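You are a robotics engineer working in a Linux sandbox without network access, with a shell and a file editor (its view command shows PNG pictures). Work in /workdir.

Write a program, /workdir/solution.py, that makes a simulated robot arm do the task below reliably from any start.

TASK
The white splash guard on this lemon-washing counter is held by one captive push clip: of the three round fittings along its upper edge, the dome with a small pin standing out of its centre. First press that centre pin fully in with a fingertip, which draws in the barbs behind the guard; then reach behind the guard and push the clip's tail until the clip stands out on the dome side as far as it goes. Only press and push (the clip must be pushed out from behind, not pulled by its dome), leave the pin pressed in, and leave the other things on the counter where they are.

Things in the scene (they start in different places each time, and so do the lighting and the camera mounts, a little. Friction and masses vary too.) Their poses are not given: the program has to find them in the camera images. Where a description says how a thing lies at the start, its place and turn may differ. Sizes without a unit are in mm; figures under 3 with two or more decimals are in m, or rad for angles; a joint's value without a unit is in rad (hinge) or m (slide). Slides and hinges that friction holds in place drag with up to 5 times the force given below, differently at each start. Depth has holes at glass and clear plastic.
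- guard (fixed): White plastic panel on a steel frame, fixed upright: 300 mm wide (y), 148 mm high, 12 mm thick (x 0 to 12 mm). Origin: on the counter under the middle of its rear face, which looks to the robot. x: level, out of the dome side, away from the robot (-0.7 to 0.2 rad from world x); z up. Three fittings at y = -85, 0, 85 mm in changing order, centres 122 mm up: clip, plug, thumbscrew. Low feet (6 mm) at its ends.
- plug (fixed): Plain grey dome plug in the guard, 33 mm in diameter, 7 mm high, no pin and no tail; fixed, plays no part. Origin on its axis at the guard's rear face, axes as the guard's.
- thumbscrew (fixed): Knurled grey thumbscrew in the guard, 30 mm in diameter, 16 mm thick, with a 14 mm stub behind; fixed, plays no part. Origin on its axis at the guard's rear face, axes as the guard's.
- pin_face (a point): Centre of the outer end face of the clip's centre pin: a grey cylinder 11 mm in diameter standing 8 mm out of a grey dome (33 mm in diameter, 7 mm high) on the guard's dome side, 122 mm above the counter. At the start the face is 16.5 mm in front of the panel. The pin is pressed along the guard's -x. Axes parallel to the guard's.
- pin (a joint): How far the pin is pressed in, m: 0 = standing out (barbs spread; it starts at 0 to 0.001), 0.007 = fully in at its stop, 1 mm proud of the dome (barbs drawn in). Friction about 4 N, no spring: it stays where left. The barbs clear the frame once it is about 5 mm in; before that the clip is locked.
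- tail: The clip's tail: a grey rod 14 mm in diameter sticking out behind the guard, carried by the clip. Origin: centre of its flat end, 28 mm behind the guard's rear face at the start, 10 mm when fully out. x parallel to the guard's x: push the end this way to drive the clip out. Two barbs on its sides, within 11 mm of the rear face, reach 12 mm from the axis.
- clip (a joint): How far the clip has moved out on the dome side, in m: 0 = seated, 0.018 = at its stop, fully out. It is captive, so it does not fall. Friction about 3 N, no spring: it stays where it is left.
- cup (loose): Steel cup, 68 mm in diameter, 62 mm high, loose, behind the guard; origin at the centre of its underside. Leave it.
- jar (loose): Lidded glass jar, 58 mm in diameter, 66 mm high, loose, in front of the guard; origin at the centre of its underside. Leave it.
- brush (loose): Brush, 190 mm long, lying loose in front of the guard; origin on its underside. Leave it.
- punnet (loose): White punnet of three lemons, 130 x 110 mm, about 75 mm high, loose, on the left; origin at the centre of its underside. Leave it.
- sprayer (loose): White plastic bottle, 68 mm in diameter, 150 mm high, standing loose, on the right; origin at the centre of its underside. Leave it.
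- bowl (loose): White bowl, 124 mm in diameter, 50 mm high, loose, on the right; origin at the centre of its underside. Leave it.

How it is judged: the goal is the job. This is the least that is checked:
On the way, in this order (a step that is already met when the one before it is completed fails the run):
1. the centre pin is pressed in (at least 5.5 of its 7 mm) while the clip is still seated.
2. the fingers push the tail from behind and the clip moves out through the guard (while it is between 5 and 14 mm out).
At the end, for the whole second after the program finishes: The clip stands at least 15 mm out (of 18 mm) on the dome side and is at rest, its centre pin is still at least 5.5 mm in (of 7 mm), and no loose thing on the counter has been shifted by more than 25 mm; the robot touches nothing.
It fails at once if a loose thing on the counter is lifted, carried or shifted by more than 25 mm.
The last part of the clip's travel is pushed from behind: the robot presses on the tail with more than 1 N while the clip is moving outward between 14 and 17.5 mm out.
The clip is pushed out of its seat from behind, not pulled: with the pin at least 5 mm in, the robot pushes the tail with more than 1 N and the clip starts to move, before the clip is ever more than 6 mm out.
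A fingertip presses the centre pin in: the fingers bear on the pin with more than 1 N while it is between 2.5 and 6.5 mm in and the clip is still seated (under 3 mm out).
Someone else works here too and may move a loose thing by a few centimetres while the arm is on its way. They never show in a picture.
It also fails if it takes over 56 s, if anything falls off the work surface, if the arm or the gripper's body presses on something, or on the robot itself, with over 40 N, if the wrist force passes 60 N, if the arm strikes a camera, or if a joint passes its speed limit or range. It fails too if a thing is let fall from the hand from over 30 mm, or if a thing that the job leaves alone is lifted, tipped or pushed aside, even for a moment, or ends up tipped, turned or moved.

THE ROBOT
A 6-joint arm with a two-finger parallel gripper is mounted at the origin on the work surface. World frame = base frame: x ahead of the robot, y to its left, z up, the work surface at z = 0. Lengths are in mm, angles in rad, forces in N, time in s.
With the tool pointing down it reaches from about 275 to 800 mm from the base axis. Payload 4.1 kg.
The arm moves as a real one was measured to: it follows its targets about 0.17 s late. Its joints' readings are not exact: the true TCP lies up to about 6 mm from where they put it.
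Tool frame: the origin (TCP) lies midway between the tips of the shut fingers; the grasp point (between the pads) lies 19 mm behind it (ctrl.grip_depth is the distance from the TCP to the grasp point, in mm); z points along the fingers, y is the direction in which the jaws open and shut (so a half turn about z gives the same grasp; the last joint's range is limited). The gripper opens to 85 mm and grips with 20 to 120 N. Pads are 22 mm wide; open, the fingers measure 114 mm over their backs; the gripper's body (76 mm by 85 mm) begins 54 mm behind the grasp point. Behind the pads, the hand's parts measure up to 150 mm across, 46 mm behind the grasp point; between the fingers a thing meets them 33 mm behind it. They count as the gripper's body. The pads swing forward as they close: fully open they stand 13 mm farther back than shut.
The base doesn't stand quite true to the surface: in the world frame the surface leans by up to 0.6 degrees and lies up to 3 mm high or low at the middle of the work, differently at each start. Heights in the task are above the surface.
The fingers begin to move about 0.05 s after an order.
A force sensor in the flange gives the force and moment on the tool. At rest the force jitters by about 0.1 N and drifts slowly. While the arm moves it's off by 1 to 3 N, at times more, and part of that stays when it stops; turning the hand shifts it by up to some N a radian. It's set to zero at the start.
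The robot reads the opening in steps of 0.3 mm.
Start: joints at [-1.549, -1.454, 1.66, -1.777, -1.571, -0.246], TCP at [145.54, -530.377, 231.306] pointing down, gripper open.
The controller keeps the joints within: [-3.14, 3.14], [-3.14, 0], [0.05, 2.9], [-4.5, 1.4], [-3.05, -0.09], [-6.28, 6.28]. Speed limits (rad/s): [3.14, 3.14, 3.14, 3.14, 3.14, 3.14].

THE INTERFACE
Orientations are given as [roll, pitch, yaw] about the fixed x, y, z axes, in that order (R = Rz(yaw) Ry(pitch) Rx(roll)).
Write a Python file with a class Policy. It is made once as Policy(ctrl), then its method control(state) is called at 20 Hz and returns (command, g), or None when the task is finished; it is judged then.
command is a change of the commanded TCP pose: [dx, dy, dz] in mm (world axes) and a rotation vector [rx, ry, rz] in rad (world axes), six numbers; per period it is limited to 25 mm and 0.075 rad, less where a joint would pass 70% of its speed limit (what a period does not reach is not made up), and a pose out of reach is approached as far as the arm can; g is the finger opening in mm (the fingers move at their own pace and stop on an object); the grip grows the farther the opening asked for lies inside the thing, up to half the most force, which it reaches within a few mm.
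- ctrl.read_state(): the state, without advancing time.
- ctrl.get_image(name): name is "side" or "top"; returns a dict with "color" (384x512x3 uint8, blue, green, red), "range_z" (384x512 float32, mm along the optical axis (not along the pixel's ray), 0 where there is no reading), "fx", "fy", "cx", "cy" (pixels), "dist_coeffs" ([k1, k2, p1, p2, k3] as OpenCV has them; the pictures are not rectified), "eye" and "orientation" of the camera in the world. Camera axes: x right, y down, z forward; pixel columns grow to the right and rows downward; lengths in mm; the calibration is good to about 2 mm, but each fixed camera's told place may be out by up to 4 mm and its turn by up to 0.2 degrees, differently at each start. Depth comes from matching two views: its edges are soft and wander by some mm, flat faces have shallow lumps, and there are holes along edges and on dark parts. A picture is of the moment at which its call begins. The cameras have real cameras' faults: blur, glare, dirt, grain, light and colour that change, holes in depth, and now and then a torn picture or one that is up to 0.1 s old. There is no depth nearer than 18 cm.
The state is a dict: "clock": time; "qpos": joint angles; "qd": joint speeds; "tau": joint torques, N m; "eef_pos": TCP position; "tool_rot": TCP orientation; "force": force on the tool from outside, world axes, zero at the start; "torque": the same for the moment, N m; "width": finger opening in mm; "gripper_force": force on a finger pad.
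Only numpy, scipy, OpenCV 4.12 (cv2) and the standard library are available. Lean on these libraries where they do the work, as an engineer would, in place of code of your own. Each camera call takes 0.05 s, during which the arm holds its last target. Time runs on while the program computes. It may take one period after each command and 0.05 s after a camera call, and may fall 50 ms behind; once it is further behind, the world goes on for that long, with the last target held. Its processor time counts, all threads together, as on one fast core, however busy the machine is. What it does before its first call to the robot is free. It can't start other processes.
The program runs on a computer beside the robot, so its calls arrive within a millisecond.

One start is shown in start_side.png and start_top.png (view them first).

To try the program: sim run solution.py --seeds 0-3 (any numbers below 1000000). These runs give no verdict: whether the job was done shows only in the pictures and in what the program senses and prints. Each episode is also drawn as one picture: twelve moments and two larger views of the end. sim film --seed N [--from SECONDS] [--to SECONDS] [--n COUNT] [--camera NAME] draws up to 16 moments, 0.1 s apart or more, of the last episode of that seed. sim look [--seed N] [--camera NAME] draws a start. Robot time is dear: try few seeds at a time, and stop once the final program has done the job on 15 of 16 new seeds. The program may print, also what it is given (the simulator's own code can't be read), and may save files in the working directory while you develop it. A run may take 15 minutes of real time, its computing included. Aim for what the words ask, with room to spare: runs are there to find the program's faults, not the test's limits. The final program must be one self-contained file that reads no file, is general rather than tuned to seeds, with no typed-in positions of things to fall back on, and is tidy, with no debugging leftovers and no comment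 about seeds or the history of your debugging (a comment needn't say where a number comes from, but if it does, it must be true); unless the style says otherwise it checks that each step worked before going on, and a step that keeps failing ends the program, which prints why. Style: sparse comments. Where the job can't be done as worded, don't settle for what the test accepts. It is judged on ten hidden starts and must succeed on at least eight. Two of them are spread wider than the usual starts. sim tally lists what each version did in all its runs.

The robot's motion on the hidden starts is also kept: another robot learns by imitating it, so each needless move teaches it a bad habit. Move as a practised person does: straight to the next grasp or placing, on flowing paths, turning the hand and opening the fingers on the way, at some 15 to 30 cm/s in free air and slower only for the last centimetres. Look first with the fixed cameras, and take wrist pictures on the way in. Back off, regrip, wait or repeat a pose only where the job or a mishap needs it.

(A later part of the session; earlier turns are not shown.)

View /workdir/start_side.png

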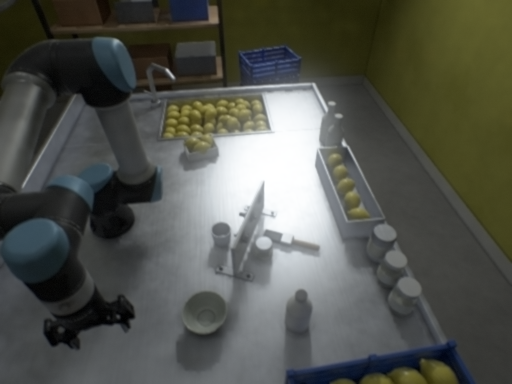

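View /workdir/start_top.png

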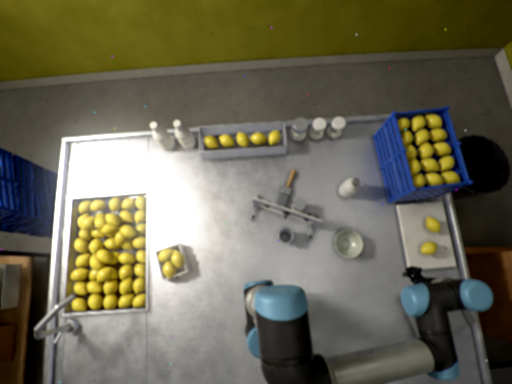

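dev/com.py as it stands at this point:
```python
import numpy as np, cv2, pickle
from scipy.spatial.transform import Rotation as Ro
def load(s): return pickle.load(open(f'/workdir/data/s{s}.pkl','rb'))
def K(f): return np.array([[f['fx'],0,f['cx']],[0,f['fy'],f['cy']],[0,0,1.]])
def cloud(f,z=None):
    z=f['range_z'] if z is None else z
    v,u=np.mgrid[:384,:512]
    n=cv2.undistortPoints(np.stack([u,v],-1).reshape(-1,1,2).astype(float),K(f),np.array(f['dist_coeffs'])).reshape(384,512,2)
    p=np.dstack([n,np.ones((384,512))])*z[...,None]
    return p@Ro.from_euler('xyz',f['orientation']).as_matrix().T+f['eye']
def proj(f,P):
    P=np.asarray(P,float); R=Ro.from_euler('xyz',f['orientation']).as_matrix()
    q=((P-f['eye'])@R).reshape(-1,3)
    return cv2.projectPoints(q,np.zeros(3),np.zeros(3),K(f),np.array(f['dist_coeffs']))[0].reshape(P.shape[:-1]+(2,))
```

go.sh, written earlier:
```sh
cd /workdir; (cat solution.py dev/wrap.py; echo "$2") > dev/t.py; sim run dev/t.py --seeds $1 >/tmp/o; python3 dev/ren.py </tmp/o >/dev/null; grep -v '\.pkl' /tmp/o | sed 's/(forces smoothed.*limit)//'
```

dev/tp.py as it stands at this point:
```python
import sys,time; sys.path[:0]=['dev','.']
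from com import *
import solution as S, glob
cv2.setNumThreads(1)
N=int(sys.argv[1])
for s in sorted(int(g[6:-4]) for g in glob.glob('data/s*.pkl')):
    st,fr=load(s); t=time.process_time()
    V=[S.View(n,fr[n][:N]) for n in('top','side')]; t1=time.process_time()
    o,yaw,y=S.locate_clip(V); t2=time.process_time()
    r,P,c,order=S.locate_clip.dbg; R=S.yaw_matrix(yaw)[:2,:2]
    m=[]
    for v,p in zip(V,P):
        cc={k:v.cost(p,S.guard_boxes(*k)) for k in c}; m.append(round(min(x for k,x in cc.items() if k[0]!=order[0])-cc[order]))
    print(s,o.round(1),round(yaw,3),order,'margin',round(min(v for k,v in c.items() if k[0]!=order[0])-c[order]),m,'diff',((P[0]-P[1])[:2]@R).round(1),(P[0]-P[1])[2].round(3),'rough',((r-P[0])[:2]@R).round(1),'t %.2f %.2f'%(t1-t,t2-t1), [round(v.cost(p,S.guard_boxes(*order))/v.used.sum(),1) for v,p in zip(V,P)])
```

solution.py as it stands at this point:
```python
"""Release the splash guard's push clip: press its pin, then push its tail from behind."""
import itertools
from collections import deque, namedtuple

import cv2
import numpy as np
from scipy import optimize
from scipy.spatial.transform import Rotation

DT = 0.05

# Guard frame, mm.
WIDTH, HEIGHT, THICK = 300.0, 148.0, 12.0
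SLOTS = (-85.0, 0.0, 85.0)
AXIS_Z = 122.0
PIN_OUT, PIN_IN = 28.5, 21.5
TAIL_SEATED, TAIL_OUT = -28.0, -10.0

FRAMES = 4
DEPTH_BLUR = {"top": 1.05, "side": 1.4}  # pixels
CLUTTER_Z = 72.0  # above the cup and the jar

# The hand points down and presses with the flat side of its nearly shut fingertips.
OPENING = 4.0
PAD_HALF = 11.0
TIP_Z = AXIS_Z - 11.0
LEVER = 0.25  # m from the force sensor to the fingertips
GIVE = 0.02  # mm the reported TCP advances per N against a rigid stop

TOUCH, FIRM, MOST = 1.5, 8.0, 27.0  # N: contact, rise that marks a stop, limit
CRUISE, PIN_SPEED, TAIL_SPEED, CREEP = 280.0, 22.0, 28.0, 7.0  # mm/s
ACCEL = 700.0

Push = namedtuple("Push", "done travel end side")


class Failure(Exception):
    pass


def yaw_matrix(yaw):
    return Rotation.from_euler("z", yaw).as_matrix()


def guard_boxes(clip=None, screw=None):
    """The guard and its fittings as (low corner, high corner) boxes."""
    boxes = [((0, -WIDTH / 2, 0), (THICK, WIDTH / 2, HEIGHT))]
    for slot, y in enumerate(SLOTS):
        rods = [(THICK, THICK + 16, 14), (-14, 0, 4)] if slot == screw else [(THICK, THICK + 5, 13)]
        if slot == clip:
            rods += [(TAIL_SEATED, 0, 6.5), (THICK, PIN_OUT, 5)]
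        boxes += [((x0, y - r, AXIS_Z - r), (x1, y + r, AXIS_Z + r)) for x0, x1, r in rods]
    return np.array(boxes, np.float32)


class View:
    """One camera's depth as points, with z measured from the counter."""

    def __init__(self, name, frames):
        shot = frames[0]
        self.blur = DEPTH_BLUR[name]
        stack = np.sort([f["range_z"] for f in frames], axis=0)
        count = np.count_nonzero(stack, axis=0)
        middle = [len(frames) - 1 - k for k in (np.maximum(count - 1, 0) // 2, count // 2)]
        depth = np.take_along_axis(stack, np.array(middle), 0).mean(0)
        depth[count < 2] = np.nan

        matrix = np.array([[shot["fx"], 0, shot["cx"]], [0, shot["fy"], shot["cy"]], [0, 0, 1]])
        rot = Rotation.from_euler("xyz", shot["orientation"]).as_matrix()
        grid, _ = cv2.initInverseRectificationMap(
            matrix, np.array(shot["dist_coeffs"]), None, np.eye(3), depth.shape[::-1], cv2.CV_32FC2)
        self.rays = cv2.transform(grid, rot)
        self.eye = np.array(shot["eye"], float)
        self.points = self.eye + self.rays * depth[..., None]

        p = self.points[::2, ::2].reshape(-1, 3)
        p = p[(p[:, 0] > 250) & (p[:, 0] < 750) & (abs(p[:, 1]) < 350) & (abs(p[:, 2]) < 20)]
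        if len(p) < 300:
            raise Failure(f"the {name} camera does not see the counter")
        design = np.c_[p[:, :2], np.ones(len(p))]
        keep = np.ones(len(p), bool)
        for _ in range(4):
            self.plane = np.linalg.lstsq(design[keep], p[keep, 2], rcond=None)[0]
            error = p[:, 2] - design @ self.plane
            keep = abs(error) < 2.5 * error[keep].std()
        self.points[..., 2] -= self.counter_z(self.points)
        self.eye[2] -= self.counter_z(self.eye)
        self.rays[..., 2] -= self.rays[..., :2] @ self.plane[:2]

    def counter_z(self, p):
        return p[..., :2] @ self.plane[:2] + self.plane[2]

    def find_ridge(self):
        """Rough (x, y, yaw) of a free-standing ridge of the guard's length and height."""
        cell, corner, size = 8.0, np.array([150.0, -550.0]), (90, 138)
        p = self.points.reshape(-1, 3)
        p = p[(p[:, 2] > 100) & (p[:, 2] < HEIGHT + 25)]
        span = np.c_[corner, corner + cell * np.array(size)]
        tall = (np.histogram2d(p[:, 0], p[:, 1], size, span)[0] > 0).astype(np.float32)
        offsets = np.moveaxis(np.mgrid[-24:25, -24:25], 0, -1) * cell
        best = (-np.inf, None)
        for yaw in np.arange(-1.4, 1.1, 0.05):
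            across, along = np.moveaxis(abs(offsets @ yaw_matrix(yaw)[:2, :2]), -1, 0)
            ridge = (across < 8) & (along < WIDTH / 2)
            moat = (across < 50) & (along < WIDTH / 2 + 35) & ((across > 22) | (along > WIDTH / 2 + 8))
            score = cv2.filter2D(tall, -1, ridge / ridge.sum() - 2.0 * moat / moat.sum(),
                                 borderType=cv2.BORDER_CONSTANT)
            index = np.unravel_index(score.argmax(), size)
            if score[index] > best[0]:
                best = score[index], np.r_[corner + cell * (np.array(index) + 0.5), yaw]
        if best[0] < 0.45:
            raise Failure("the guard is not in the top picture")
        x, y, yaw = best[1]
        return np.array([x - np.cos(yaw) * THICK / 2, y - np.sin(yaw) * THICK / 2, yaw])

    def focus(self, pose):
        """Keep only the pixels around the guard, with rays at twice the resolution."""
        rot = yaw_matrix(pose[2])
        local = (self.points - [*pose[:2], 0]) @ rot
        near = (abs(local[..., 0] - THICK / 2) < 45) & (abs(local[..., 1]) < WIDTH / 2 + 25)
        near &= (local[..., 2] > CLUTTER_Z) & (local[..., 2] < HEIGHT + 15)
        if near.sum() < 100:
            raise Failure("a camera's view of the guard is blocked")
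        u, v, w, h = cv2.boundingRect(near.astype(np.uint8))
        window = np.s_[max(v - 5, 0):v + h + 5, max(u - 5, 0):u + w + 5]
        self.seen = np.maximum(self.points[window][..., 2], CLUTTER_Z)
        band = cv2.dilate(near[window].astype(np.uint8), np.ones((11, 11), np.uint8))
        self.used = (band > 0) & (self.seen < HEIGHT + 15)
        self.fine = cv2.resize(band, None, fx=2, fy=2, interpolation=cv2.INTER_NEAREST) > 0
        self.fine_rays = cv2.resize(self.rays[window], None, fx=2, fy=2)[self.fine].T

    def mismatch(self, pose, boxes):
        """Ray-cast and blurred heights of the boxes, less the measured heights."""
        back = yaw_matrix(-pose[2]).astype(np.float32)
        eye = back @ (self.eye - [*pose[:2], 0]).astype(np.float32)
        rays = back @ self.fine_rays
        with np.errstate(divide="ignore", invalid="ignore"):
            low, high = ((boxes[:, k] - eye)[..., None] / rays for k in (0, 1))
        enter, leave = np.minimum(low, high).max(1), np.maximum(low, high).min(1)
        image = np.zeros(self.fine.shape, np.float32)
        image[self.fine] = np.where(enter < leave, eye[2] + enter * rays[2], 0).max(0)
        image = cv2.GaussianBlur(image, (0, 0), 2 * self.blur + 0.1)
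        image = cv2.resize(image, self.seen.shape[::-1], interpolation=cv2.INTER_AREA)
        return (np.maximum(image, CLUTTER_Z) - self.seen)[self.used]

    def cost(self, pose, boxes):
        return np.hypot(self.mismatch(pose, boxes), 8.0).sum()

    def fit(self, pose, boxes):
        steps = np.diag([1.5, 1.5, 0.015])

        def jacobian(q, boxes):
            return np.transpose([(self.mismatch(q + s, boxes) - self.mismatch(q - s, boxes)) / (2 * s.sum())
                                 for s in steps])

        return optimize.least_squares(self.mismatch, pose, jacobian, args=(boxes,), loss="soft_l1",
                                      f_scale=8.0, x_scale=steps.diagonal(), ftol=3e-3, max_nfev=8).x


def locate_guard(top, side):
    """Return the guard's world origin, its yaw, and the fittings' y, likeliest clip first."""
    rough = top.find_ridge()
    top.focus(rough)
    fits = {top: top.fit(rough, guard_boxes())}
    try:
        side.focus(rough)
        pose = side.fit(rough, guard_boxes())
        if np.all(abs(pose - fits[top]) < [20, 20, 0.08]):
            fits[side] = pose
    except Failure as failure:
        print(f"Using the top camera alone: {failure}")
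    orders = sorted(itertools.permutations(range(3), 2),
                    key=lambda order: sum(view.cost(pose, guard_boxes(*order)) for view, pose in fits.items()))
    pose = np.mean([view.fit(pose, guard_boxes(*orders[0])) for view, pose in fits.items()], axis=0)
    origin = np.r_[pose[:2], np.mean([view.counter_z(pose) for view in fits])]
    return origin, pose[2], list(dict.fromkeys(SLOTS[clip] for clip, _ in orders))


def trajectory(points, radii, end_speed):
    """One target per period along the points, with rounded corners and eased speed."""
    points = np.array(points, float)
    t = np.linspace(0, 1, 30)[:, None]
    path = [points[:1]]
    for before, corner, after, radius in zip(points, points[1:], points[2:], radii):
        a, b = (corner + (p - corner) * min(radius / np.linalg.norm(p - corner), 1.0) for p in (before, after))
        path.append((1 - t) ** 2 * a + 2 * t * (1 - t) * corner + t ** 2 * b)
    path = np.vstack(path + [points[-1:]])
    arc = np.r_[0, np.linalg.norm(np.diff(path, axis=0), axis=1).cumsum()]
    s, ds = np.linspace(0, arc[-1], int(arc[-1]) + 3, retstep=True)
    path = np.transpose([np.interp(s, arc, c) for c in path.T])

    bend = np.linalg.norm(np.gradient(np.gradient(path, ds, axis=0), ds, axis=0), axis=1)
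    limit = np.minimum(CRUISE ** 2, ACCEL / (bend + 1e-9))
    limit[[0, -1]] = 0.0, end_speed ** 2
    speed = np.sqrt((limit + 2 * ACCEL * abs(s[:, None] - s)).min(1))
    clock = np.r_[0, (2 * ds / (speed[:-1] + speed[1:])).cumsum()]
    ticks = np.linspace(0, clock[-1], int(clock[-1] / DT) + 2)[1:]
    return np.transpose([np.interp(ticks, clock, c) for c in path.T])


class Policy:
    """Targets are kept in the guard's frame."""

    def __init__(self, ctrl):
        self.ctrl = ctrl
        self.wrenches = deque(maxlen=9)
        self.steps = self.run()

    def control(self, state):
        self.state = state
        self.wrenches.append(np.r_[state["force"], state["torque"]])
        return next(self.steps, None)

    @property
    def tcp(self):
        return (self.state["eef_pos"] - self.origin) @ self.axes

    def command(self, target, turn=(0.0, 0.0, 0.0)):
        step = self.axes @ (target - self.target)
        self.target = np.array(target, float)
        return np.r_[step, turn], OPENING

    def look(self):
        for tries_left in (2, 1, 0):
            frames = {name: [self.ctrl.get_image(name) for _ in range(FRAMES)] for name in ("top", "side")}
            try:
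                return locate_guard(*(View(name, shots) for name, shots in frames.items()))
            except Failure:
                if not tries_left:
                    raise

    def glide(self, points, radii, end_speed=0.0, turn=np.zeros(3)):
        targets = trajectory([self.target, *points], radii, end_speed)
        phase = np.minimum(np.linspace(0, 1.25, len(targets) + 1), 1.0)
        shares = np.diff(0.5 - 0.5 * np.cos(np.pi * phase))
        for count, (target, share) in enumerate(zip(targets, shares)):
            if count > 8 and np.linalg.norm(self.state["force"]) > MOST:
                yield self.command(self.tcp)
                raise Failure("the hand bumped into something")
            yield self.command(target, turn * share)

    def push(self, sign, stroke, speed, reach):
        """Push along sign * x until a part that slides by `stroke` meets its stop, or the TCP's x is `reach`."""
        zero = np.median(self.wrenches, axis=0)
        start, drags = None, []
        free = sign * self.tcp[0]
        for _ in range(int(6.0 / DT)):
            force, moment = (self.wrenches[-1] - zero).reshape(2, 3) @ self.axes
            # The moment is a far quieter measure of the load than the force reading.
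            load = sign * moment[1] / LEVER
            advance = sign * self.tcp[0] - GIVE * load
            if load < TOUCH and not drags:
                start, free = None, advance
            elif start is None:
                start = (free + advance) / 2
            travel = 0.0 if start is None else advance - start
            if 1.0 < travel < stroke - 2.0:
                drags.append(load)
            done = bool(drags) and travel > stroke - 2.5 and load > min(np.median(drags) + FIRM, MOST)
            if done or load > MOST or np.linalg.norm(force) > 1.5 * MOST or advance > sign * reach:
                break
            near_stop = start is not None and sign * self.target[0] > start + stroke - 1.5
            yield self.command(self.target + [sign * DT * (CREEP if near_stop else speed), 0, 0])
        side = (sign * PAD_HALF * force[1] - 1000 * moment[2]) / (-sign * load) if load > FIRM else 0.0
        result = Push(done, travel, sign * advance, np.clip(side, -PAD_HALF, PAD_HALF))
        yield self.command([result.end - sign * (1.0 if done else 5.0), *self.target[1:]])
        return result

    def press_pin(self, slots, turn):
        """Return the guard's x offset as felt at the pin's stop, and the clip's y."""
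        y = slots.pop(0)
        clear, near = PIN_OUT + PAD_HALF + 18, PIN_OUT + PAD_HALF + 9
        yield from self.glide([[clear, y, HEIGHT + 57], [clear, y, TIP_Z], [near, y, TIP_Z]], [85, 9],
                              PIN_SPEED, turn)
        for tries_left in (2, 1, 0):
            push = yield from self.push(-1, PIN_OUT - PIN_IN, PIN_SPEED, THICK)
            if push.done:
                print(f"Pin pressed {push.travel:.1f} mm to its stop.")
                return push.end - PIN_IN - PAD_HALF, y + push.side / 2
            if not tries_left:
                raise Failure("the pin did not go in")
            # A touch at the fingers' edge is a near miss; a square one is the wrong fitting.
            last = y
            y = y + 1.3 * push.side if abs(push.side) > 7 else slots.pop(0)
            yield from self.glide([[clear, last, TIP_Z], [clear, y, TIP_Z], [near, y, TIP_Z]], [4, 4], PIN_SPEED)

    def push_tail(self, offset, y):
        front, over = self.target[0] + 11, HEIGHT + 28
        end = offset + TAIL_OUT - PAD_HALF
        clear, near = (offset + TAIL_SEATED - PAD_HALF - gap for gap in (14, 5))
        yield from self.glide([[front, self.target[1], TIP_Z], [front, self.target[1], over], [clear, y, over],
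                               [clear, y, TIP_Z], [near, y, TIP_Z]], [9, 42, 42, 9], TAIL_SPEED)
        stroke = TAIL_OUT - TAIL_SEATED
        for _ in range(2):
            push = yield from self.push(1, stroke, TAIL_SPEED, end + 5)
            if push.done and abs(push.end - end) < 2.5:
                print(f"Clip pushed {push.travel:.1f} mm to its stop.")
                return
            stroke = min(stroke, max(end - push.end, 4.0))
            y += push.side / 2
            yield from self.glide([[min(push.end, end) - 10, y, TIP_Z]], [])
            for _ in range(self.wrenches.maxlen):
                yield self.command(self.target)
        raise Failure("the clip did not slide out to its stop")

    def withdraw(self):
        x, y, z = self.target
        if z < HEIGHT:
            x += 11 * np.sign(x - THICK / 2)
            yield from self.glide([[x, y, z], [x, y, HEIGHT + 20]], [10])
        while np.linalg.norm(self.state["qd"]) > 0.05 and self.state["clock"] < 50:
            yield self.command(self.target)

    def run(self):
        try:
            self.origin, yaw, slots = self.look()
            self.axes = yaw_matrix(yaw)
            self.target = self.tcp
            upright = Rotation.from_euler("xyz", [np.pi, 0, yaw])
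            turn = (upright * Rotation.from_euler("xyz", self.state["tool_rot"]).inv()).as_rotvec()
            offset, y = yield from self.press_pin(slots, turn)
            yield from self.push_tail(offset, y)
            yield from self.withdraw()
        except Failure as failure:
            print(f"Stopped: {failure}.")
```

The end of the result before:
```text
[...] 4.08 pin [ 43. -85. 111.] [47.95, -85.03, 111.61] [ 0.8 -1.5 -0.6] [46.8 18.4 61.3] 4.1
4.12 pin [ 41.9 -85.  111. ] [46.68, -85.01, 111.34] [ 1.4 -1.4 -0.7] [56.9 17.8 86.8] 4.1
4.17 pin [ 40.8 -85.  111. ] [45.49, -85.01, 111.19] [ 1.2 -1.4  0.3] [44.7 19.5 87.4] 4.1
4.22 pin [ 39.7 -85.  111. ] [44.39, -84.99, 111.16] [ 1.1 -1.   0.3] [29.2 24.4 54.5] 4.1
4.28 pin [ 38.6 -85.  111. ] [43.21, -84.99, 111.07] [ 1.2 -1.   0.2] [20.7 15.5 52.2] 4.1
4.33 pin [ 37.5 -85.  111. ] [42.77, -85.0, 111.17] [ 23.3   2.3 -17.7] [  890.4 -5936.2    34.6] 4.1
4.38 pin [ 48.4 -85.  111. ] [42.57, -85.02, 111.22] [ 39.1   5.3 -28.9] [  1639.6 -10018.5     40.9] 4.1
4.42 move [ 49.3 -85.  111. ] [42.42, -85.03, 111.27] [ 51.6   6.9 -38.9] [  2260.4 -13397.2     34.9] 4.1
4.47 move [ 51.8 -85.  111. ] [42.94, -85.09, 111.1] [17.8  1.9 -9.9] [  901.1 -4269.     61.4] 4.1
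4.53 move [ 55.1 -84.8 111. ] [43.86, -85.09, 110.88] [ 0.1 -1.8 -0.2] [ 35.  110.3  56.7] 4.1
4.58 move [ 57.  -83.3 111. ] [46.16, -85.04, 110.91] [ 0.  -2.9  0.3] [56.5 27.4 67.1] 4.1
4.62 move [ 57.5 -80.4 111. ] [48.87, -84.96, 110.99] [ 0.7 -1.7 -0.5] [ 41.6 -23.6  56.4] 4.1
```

```bash
cd /workdir; python3 - <<'E'
s=open('solution.py').read()
a=s.index('    def push(self'); b=s.index('    def withdraw')
s=s[:a]+'''    def push(self, sign, stroke, speed, reach):
        """Push along sign * x until a part with `stroke` left to slide stops, or the TCP's x is `reach`."""
        zero = np.median(self.wrenches, axis=0)
        start, free, touches, drags = None, sign * self.tcp[0], [], []
        for _ in range(int(6.0 / DT)):
            force, moment = (self.wrenches[-1] - zero).reshape(2, 3) @ self.axes
            # The moment is a far quieter measure of the load than the force reading.
            load = sign * moment[1] / LEVER
            advance = sign * self.tcp[0] - GIVE * load
            if load < TOUCH and not drags:
                start, free, touches = None, advance, []
                zero = np.median(self.wrenches, axis=0)
            else:
                start = (free + advance) / 2 if start is None else start
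                touches.append((load, sign * 1000 * moment[2] - PAD_HALF * force[1]))
            travel = 0.0 if start is None else advance - start
            if 1.0 < travel < stroke - 2.0:
                drags.append(load)
            limit = min(np.median(drags) + FIRM, MOST) if drags and travel > stroke - 2.5 else MOST
            stopped = load > limit or np.linalg.norm(force) > 1.5 * MOST
            if stopped or advance > sign * reach:
                break
            near_stop = start is not None and sign * self.target[0] > start + stroke - 1.5
            yield self.command(self.target + [sign * DT * (CREEP if near_stop else speed), 0, 0])
        side = 0.0
        if touches:
            loads, twists = np.transpose(touches)
            side = np.clip(loads @ twists / (loads @ loads), -PAD_HALF, PAD_HALF)
        yield self.command([sign * (advance - 1.0), *self.target[1:]])
        return Push(stopped, travel, sign * advance, side)

    def press_pin(self, slots, turn):
        """Return the guard's x offset as felt at the pin's stop, and the clip's y."""
        y, pressed = slots.pop(0), 0.0
        clear, near = PIN_OUT + PAD_HALF + 18, PIN_OUT + PAD_HALF + 9
        yield from self.glide([[clear, y, HEIGHT + 57], [clear, y, TIP_Z], [near, y, TIP_Z]], [85, 9],
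                              PIN_SPEED, turn)
        for tries_left in (2, 1, 0):
            push = yield from self.push(-1, PIN_OUT - PIN_IN - pressed, PIN_SPEED, THICK)
            pressed += push.travel
            square = abs(push.side) < EDGE
            if push.stopped and square and pressed > 5.0:
                print(f"Pin pressed {pressed:.1f} mm to its stop.")
                return push.end - PIN_IN - PAD_HALF, y + push.side / 2
            if not tries_left:
                yield from self.withdraw()
                raise Failure("the pin did not go in")
            last = y
            if square and pressed < 1.5:
                print("This fitting does not give; trying the next.")
                y, pressed = slots.pop(0), 0.0
            else:
                print("The press was off centre; pressing again.")
                y += 1.3 * push.side
            yield from self.glide([[clear, last, TIP_Z], [clear, y, TIP_Z], [near, y, TIP_Z]], [4, 4], PIN_SPEED)

    def push_tail(self, offset, y):
        front, over = self.target[0] + 11, HEIGHT + 28
        end = offset + TAIL_OUT - PAD_HALF
        clear, near = (offset + TAIL_SEATED - PAD_HALF - gap for gap in (14, 5))
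        yield from self.glide([[front, self.target[1], TIP_Z], [front, self.target[1], over], [clear, y, over],
                               [clear, y, TIP_Z], [near, y, TIP_Z]], [9, 42, 42, 9], TAIL_SPEED)
        pushed = 0.0
        for tries_left, speed in ((1, TAIL_SPEED), (0, 2 * CREEP)):
            push = yield from self.push(1, TAIL_OUT - TAIL_SEATED - pushed, speed, end + 7)
            pushed += push.travel
            if push.stopped and pushed > 15.0 and push.end > end - 2.0:
                print(f"Clip pushed {pushed:.1f} mm to its stop.")
                return
            if not tries_left:
                yield from self.withdraw()
                raise Failure("the clip did not slide out to its stop")
            print("The clip is not fully out; pushing again.")
            back, last = clear + pushed, y
            y += push.side
            yield from self.glide([[back, last, TIP_Z], [back, y, TIP_Z], [back + 6, y, TIP_Z]], [3, 3], 2 * CREEP)

'''+s[b:]
s=s.replace('''        if z < HEIGHT:
            x += 11 * np.sign(x - THICK / 2)
            yield from self.glide([[x, y, z], [x, y, HEIGHT + 20]], [10])
''','''        x += 11 * np.sign(x - THICK / 2)
        yield from self.glide([[x, y, z], [x, y, HEIGHT + 20]], [10])
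''')
s=s.replace('"done travel end side"','"stopped travel end side"').replace('OPENING = 4.0','OPENING = 5.0')
s=s.replace('TIP_Z = AXIS_Z - 11.0\n','TIP_Z = AXIS_Z - 11.0\nEDGE = 8.0  # a touch this far to the side is on the fingers\' edge\n')
s=s.replace('280.0, 22.0, 28.0','280.0, 18.0, 28.0').replace('1.5, 8.0, 27.0','1.5, 8.0, 28.0')
open('solution.py','w').write(s)
E
sed -i 's/r.done/r.stopped/' dev/wrap.py
for m in "[s-17 for s in slots]" "[s-22 for s in slots]" "[slots[2],slots[0],slots[1]]"; do echo "== $m"; bash dev/go.sh 10 "def MOD(o,yaw,slots): return o,yaw,$m"; done; bash dev/go.sh 20-27
```

```text
== [s-17 for s in slots]
seed 10: ran (12.72 s, 0.22 s of it while the program computed)
  peaks : {'wrist_N': 33.8, 'joint_speed': 0.21}
  printed:
    guard [504.9  62.3   4. ] -0.54 [68.0, -17.0, -102.0]
    pin t=5.7 True travel 4.4 end 33.0 side 8.1
    The press was off centre; pressing again.
    pin t=7.6 True travel 2.4 end 34.3 side 5.2
    Pin pressed 6.8 mm to its stop.
    tail t=10.5 True travel 17.7 end -18.8 side -1.4
    Clip pushed 17.7 mm to its stop.
seed 10 drawn, picture: /workdir/pics/film_29_10.png
1 run
== [s-22 for s in slots]
seed 10: ran (12.44 s, 0.14 s of it while the program computed)
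  peaks : {'wrist_N': 32.81, 'joint_speed': 0.21}
  printed:
    guard [504.9  62.3   4. ] -0.54 [63.0, -22.0, -107.0]
    pin t=5.4 True travel 4.7 end 32.0 side 10.6
    The press was off centre; pressing again.
    pin t=7.3 True travel 1.5 end 34.2 side 4.9
    Pin pressed 6.2 mm to its stop.
    tail t=10.2 True travel 17.7 end -18.8 side 1.1
    Clip pushed 17.7 mm to its stop.
seed 10 drawn, picture: /workdir/pics/film_30_10.png
1 run
== [slots[2],slots[0],slots[1]]
seed 10: ran (12.02 s, 0.33 s of it while the program computed)
  peaks : {'wrist_N': 45.87, 'joint_speed': 0.21}
  printed:
    guard [504.9  62.3   4. ] -0.54 [-85.0, 85.0, 0.0]
    pin t=4.5 True travel -0.1 end 43.3 side -1.5
    This fitting does not give; trying the next.
    pin t=7.0 True travel 6.7 end 34.4 side -5.4
    Pin pressed 6.7 mm to its stop.
    tail t=9.8 True travel 18.7 end -18.8 side 1.6
    Clip pushed 18.7 mm to its stop.
seed 10 drawn, picture: /workdir/pics/film_31_10.png
1 run
seed 20: ran (10.97 s, 0.62 s of it while the program computed)
  peaks : {'wrist_N': 17.11, 'joint_speed': 0.2}
  printed:
    guard [500.3 -15.6   0. ] -0.42 [85.0, -85.0, 0.0]
    pin t=6.0 True travel 7.4 end 31.8 side -0.9
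    Pin pressed 7.4 mm to its stop.
    tail t=8.8 True travel 18.7 end -21.4 side 3.2
    Clip pushed 18.7 mm to its stop.
seed 21: ran (10.3 s, 0.45 s of it while the program computed)
  peaks : {'wrist_N': 21.36, 'joint_speed': 0.19}
  printed:
    guard [585.8  31.3  -1. ] -0.62 [-85.0, 0.0, 85.0]
    pin t=5.2 True travel 6.6 end 34.5 side -1.3
    Pin pressed 6.6 mm to its stop.
    tail t=8.1 True travel 18.7 end -18.7 side -1.8
    Clip pushed 18.7 mm to its stop.
seed 22: ran (10.52 s, 0.17 s of it while the program computed)
  peaks : {'wrist_N': 29.42, 'joint_speed': 0.22}
  printed:
    guard [472.8  49.7  -4.5] -0.22 [85.0, 0.0, -85.0]
    pin t=5.4 True travel 6.7 end 35.3 side 0.3
    Pin pressed 6.7 mm to its stop.
    tail t=8.3 True travel 18.6 end -18.0 side -0.2
    Clip pushed 18.6 mm to its stop.
seed 23: ran (10.29 s, 0.54 s of it while the program computed)
  peaks : {'wrist_N': 28.54, 'joint_speed': 0.19}
  printed:
    guard [566.2   1.4   0.8] -0.75 [-85.0, 0.0, 85.0]
    pin t=5.2 True travel 6.1 end 33.3 side 4.1
    Pin pressed 6.1 mm to its stop.
    tail t=8.1 True travel 18.6 end -20.1 side 1.9
    Clip pushed 18.6 mm to its stop.
seed 24: ran (9.87 s, 0.42 s of it while the program computed)
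  peaks : {'wrist_N': 21.45, 'joint_speed': 0.18}
  printed:
    guard [550.7 -89.1  -3.4] -0.3 [-85.0, 0.0, 85.0]
    pin t=4.9 True travel 6.8 end 36.2 side -3.1
    Pin pressed 6.8 mm to its stop.
    tail t=7.7 True travel 18.6 end -17.2 side 3.8
    Clip pushed 18.6 mm to its stop.
seed 25: ran (10.51 s, 0.46 s of it while the program computed)
  peaks : {'wrist_N': 28.11, 'joint_speed': 0.21}
  printed:
    guard [500.1  49.6   1.5] -0.39 [0.0, 85.0, -85.0]
    pin t=5.4 True travel 7.0 end 35.8 side -2.3
    Pin pressed 7.0 mm to its stop.
    tail t=8.3 True travel 18.6 end -17.5 side 1.1
    Clip pushed 18.6 mm to its stop.
seed 26: ran (10.38 s, 0.38 s of it while the program computed)
  peaks : {'wrist_N': 28.92, 'joint_speed': 0.21}
  printed:
    guard [462.9 -90.7  -5.5] -0.13 [85.0, -85.0, 0.0]
    pin t=5.2 True travel 5.9 end 34.3 side -1.4
    Pin pressed 5.9 mm to its stop.
    tail t=8.2 True travel 18.6 end -19.1 side -2.0
    Clip pushed 18.6 mm to its stop.
seed 27: ran (9.92 s, 0.32 s of it while the program computed)
  peaks : {'wrist_N': 22.43, 'joint_speed': 0.19}
  printed:
    guard [519.1 -56.1   4.9] -0.35 [-85.0, 0.0, 85.0]
    pin t=4.9 True travel 6.7 end 32.6 side 2.1
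    Pin pressed 6.7 mm to its stop.
    tail t=7.7 True travel 18.6 end -20.7 side 2.0
    Clip pushed 18.6 mm to its stop.
seed 20 drawn, picture: /workdir/pics/film_39_20.png
seed 21 drawn, picture: /workdir/pics/film_39_21.png
seed 22 drawn, picture: /workdir/pics/film_39_22.png
seed 23 drawn, picture: /workdir/pics/film_39_23.png
seed 24 drawn, picture: /workdir/pics/film_39_24.png
seed 25 drawn, picture: /workdir/pics/film_39_25.png
seed 26 drawn, picture: /workdir/pics/film_39_26.png
seed 27 drawn, picture: /workdir/pics/film_39_27.png
8 run
```

```bash
cd /workdir; python3 - <<'E'
s=open('solution.py').read()
s=s.replace("y, pressed = slots.pop(0), 0.0\n        clear","y, pressed = slots.pop(0), 0.0\n        clear")
s=s.replace("""            pressed += push.travel
            square = abs(push.side) < EDGE
            if push.stopped and square and pressed > 5.0:
""","""            confirming = pressed > 3.5
            pressed += push.travel
            square = abs(push.side) < EDGE
            if push.stopped and square and (pressed > 5.0 or confirming):
""")
open('solution.py','w').write(s)
E
cat > dev/tp.py <<'E'
import sys,time,types,itertools; sys.path[:0]=['dev','.']
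from com import *
import glob
src=open('solution.py').read().replace("        if best[0] < 0.45","        self.sc=best[0]\n        if best[0] < 0.45").replace("    pose = np.mean([view.fit","    top.fits=fits\n    pose = np.mean([view.fit")
S=types.ModuleType('S'); exec(src,S.__dict__)
for s in sorted(int(g[6:-4]) for g in glob.glob('data/s*.pkl')):
    if s<int(sys.argv[1]): continue
    st,fr=load(s)
    V=[S.View(n,fr[n][:4]) for n in('top','side')]
    o,yaw,sl=S.locate_guard(*V); m=[]
    for v,p in V[0].fits.items():
        cc={k:v.cost(p,S.guard_boxes(*k)) for k in itertools.permutations(range(3),2)}; c=S.SLOTS.index(sl[0])
        m.append(round(min(x for k,x in cc.items() if k[0]!=c)-min(x for k,x in cc.items() if k[0]==c)))
    P=list(V[0].fits.values())
    print(s,o.round(),round(yaw,2),sl[0],'ridge %.2f'%V[0].sc,m,(P[0]-P[-1]).round(2))
E
python3 dev/tp.py 0
bash dev/go.sh 2 "
_Q=Policy
class Policy(_Q):
    def withdraw(self):
        yield from super().withdraw()
        a=[np.mean([f['color'] for f in fs],0) for fs in (self.fr['side'][:4],[self.ctrl.get_image('side') for i in range(4)])]
        cv2.imwrite('/workdir/pics/ba.png',np.hstack([cv2.resize(i[170:240,235:305].astype(np.uint8),None,fx=10,fy=10,interpolation=cv2.INTER_CUBIC) for i in a]))
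        self.fr['side']=self.fr['side'][:4]
"
```

View /workdir/pics/ba.png

```text
0 [482. -53.   2.] -0.81 85.0 ridge 0.88 [742, 750] [5.71 2.7  0.01]
1 [518.   8.  -3.] -0.68 85.0 ridge 0.96 [691, 1032] [-3.    8.54  0.01]
2 [547. -67.  -2.] -0.13 0.0 ridge 0.88 [815, 1652] [ 0.92 -7.35 -0.01]
3 [513. -65.  -4.] -0.47 -85.0 ridge 0.93 [945, 1078] [-1.4  -6.91  0.02]
4 [536.  12.   1.] 0.34 85.0 ridge 0.91 [478, 1266] [ 1.48  2.   -0.03]
5 [ 591. -207.   -3.] -0.21 -85.0 ridge 0.93 [586, 1767] [ 1.99  0.13 -0.01]
6 [513.  67.   3.] -0.22 85.0 ridge 0.87 [832, 1169] [-0.67 -3.07  0.02]
7 [ 545. -130.   -0.] -0.28 0.0 ridge 0.93 [584, 1433] [ 1.71 -4.74 -0.01]
8 [543.  40.   0.] -0.52 85.0 ridge 0.93 [644, 640] [1.77 1.29 0.01]
9 [506.  96.  -7.] -0.74 85.0 ridge 0.77 [1097, 480] [10.61 -6.65 -0.  ]
10 [505.  62.   4.] -0.54 85.0 ridge 0.92 [726, 692] [ 2.26 -7.66 -0.  ]
11 [528.  54.  -1.] -0.94 -85.0 ridge 0.81 [887, 87] [-4.55  1.39  0.02]
12 [451.   4.   2.] -0.44 85.0 ridge 0.93 [807, 631] [ 5.98 -1.13  0.  ]
13 [558.  -3.   1.] -0.23 -85.0 ridge 0.94 [694, 1139] [1.11e+01 8.09e+00 1.00e-02]
14 [548.  44.   2.] -0.08 0.0 ridge 0.96 [679, 1048] [ 1.12 13.71 -0.02]
15 [537. 172.  -0.] -0.57 85.0 ridge 0.90 [-169, 302] [2.69 1.65 0.02]
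20 [500. -16.   0.] -0.42 85.0 ridge 0.90 [747, 273] [-1.45 -3.68  0.  ]
21 [586.  31.  -1.] -0.62 -85.0 ridge 0.94 [643, 287] [ 9.6   7.19 -0.01]
22 [473.  50.  -5.] -0.22 85.0 ridge 0.94 [808, 710] [ 4.66 -1.4  -0.  ]
23 [566.   1.   1.] -0.75 -85.0 ridge 0.90 [669, 636] [ 7.6  -0.32 -0.01]
24 [551. -89.  -3.] -0.3 -85.0 ridge 0.91 [763, 704] [-7.900e-01  1.172e+01 -1.000e-02]
25 [500.  50.   1.] -0.39 0.0 ridge 0.96 [641, 799] [-4.6  -3.06  0.  ]
26 [463. -91.  -5.] -0.13 85.0 ridge 0.94 [199, 1061] [-0.72  1.68 -0.01]
27 [519. -56.   5.] -0.35 -85.0 ridge 0.94 [1018, 1218] [ 7.76 -3.08  0.  ]
seed 2: ran (11.26 s, 0.91 s of it while the program computed)
  peaks : {'wrist_N': 21.04, 'joint_speed': 0.19}
  printed:
    guard [546.8 -68.   -1.6] -0.13 [0.0, -85.0, 85.0]
    pin t=6.0 True travel 6.2 end 27.8 side -3.8
    Pin pressed 6.2 mm to its stop.
    tail t=8.8 True travel 18.6 end -25.6 side -1.4
    Clip pushed 18.6 mm to its stop.
seed 2 drawn, picture: /workdir/pics/film_40_2.png
1 run
```

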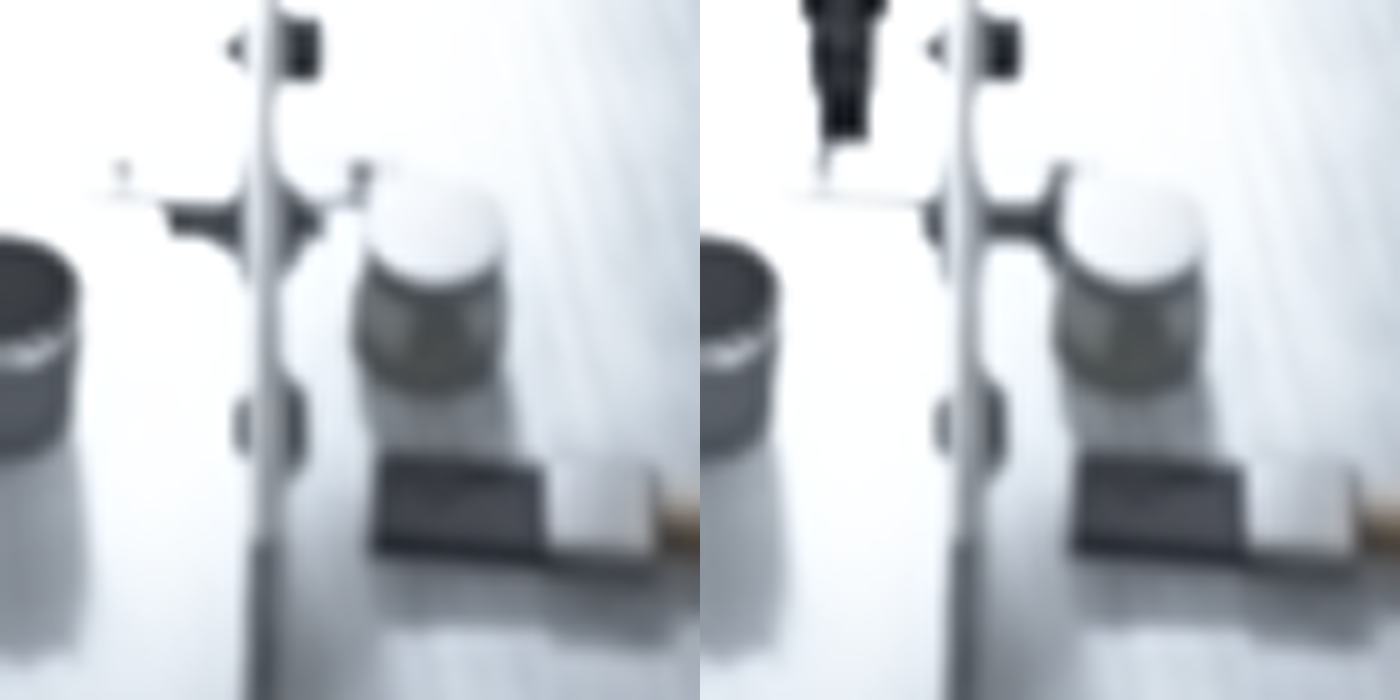

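```bash
cd /workdir; cat > dev/v3.py <<'E'
import sys,itertools; sys.path[:0]=['dev','.']
from com import *
import solution as S
rows=[]
for s in map(int,sys.argv[1:]):
    st,fr=load(s); v=S.View('top',fr['top'][:4]); r=v.find_ridge(); v.focus(r); p=v.fit(r,S.guard_boxes())
    cc={k:round(v.cost(p,S.guard_boxes(*k))) for k in itertools.permutations(range(3),2)}; print(s,r,p,cc)
    print({k:round(v.cost(v.fit(p,S.guard_boxes(*k)),S.guard_boxes(*k))) for k in cc})
    row=[np.nan_to_num(v.seen)]
    for k in sorted(cc,key=cc.get)[:2]:
        m=np.zeros_like(v.seen); m[v.used]=v.mismatch(p,S.guard_boxes(*k)); row+= [m+row[0],110+m]
    im=cv2.applyColorMap(np.clip((np.hstack(row)-60)*2.6,0,255).astype(np.uint8),cv2.COLORMAP_TURBO); im[:,:v.seen.shape[1]][np.isnan(v.seen)]=255
    rows.append(cv2.resize(im,(1900,300),interpolation=0))
    if s==15:
        u,w=proj(fr['top'][0],[*p[:2],122]).astype(int)
        rr=[]
        for f in fr['top']:
            h=cv2.applyColorMap(np.clip((cloud(f)[...,2]+10)*1.5,0,255).astype(np.uint8),cv2.COLORMAP_TURBO); h[f['range_z']==0]=255
            rr.append(h[w-35:w+35,u-45:u+45])
        rr[-1]=f['color'][w-35:w+35,u-45:u+45]
        rows.append(cv2.resize(np.hstack(rr),(1900,300),interpolation=0))
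cv2.imwrite('/tmp/a.png',np.vstack(rows))
E
python3 dev/v3.py 15 26 4
```

View /tmp/a.png

```text
15 [540.88485287 177.13612337  -0.55      ] [539.09446589 173.6916666   -0.55880197] {(0, 1): 12469, (0, 2): 11143, (1, 0): 11827, (1, 2): 11550, (2, 0): 11313, (2, 1): 12362}
{(0, 1): 12469, (0, 2): 11051, (1, 0): 11760, (1, 2): 11483, (2, 0): 11191, (2, 1): 12249}
26 [ 4.60067374e+02 -9.71033712e+01 -1.50000000e-01] [ 4.62675382e+02 -8.98054077e+01 -1.32344893e-01] {(0, 1): 12492, (0, 2): 12789, (1, 0): 12050, (1, 2): 12266, (2, 0): 11931, (2, 1): 11850}
{(0, 1): 12486, (0, 2): 12745, (1, 0): 12018, (1, 2): 12220, (2, 0): 11861, (2, 1): 11777}
4 [5.32267981e+02 2.02268788e+01 3.00000000e-01] [5.36536150e+02 1.42793117e+01 3.25101023e-01] {(0, 1): 12612, (0, 2): 13230, (1, 0): 12935, (1, 2): 12758, (2, 0): 12930, (2, 1): 12135}
{(0, 1): 12576, (0, 2): 13157, (1, 0): 12932, (1, 2): 12746, (2, 0): 12876, (2, 1): 12031}
```

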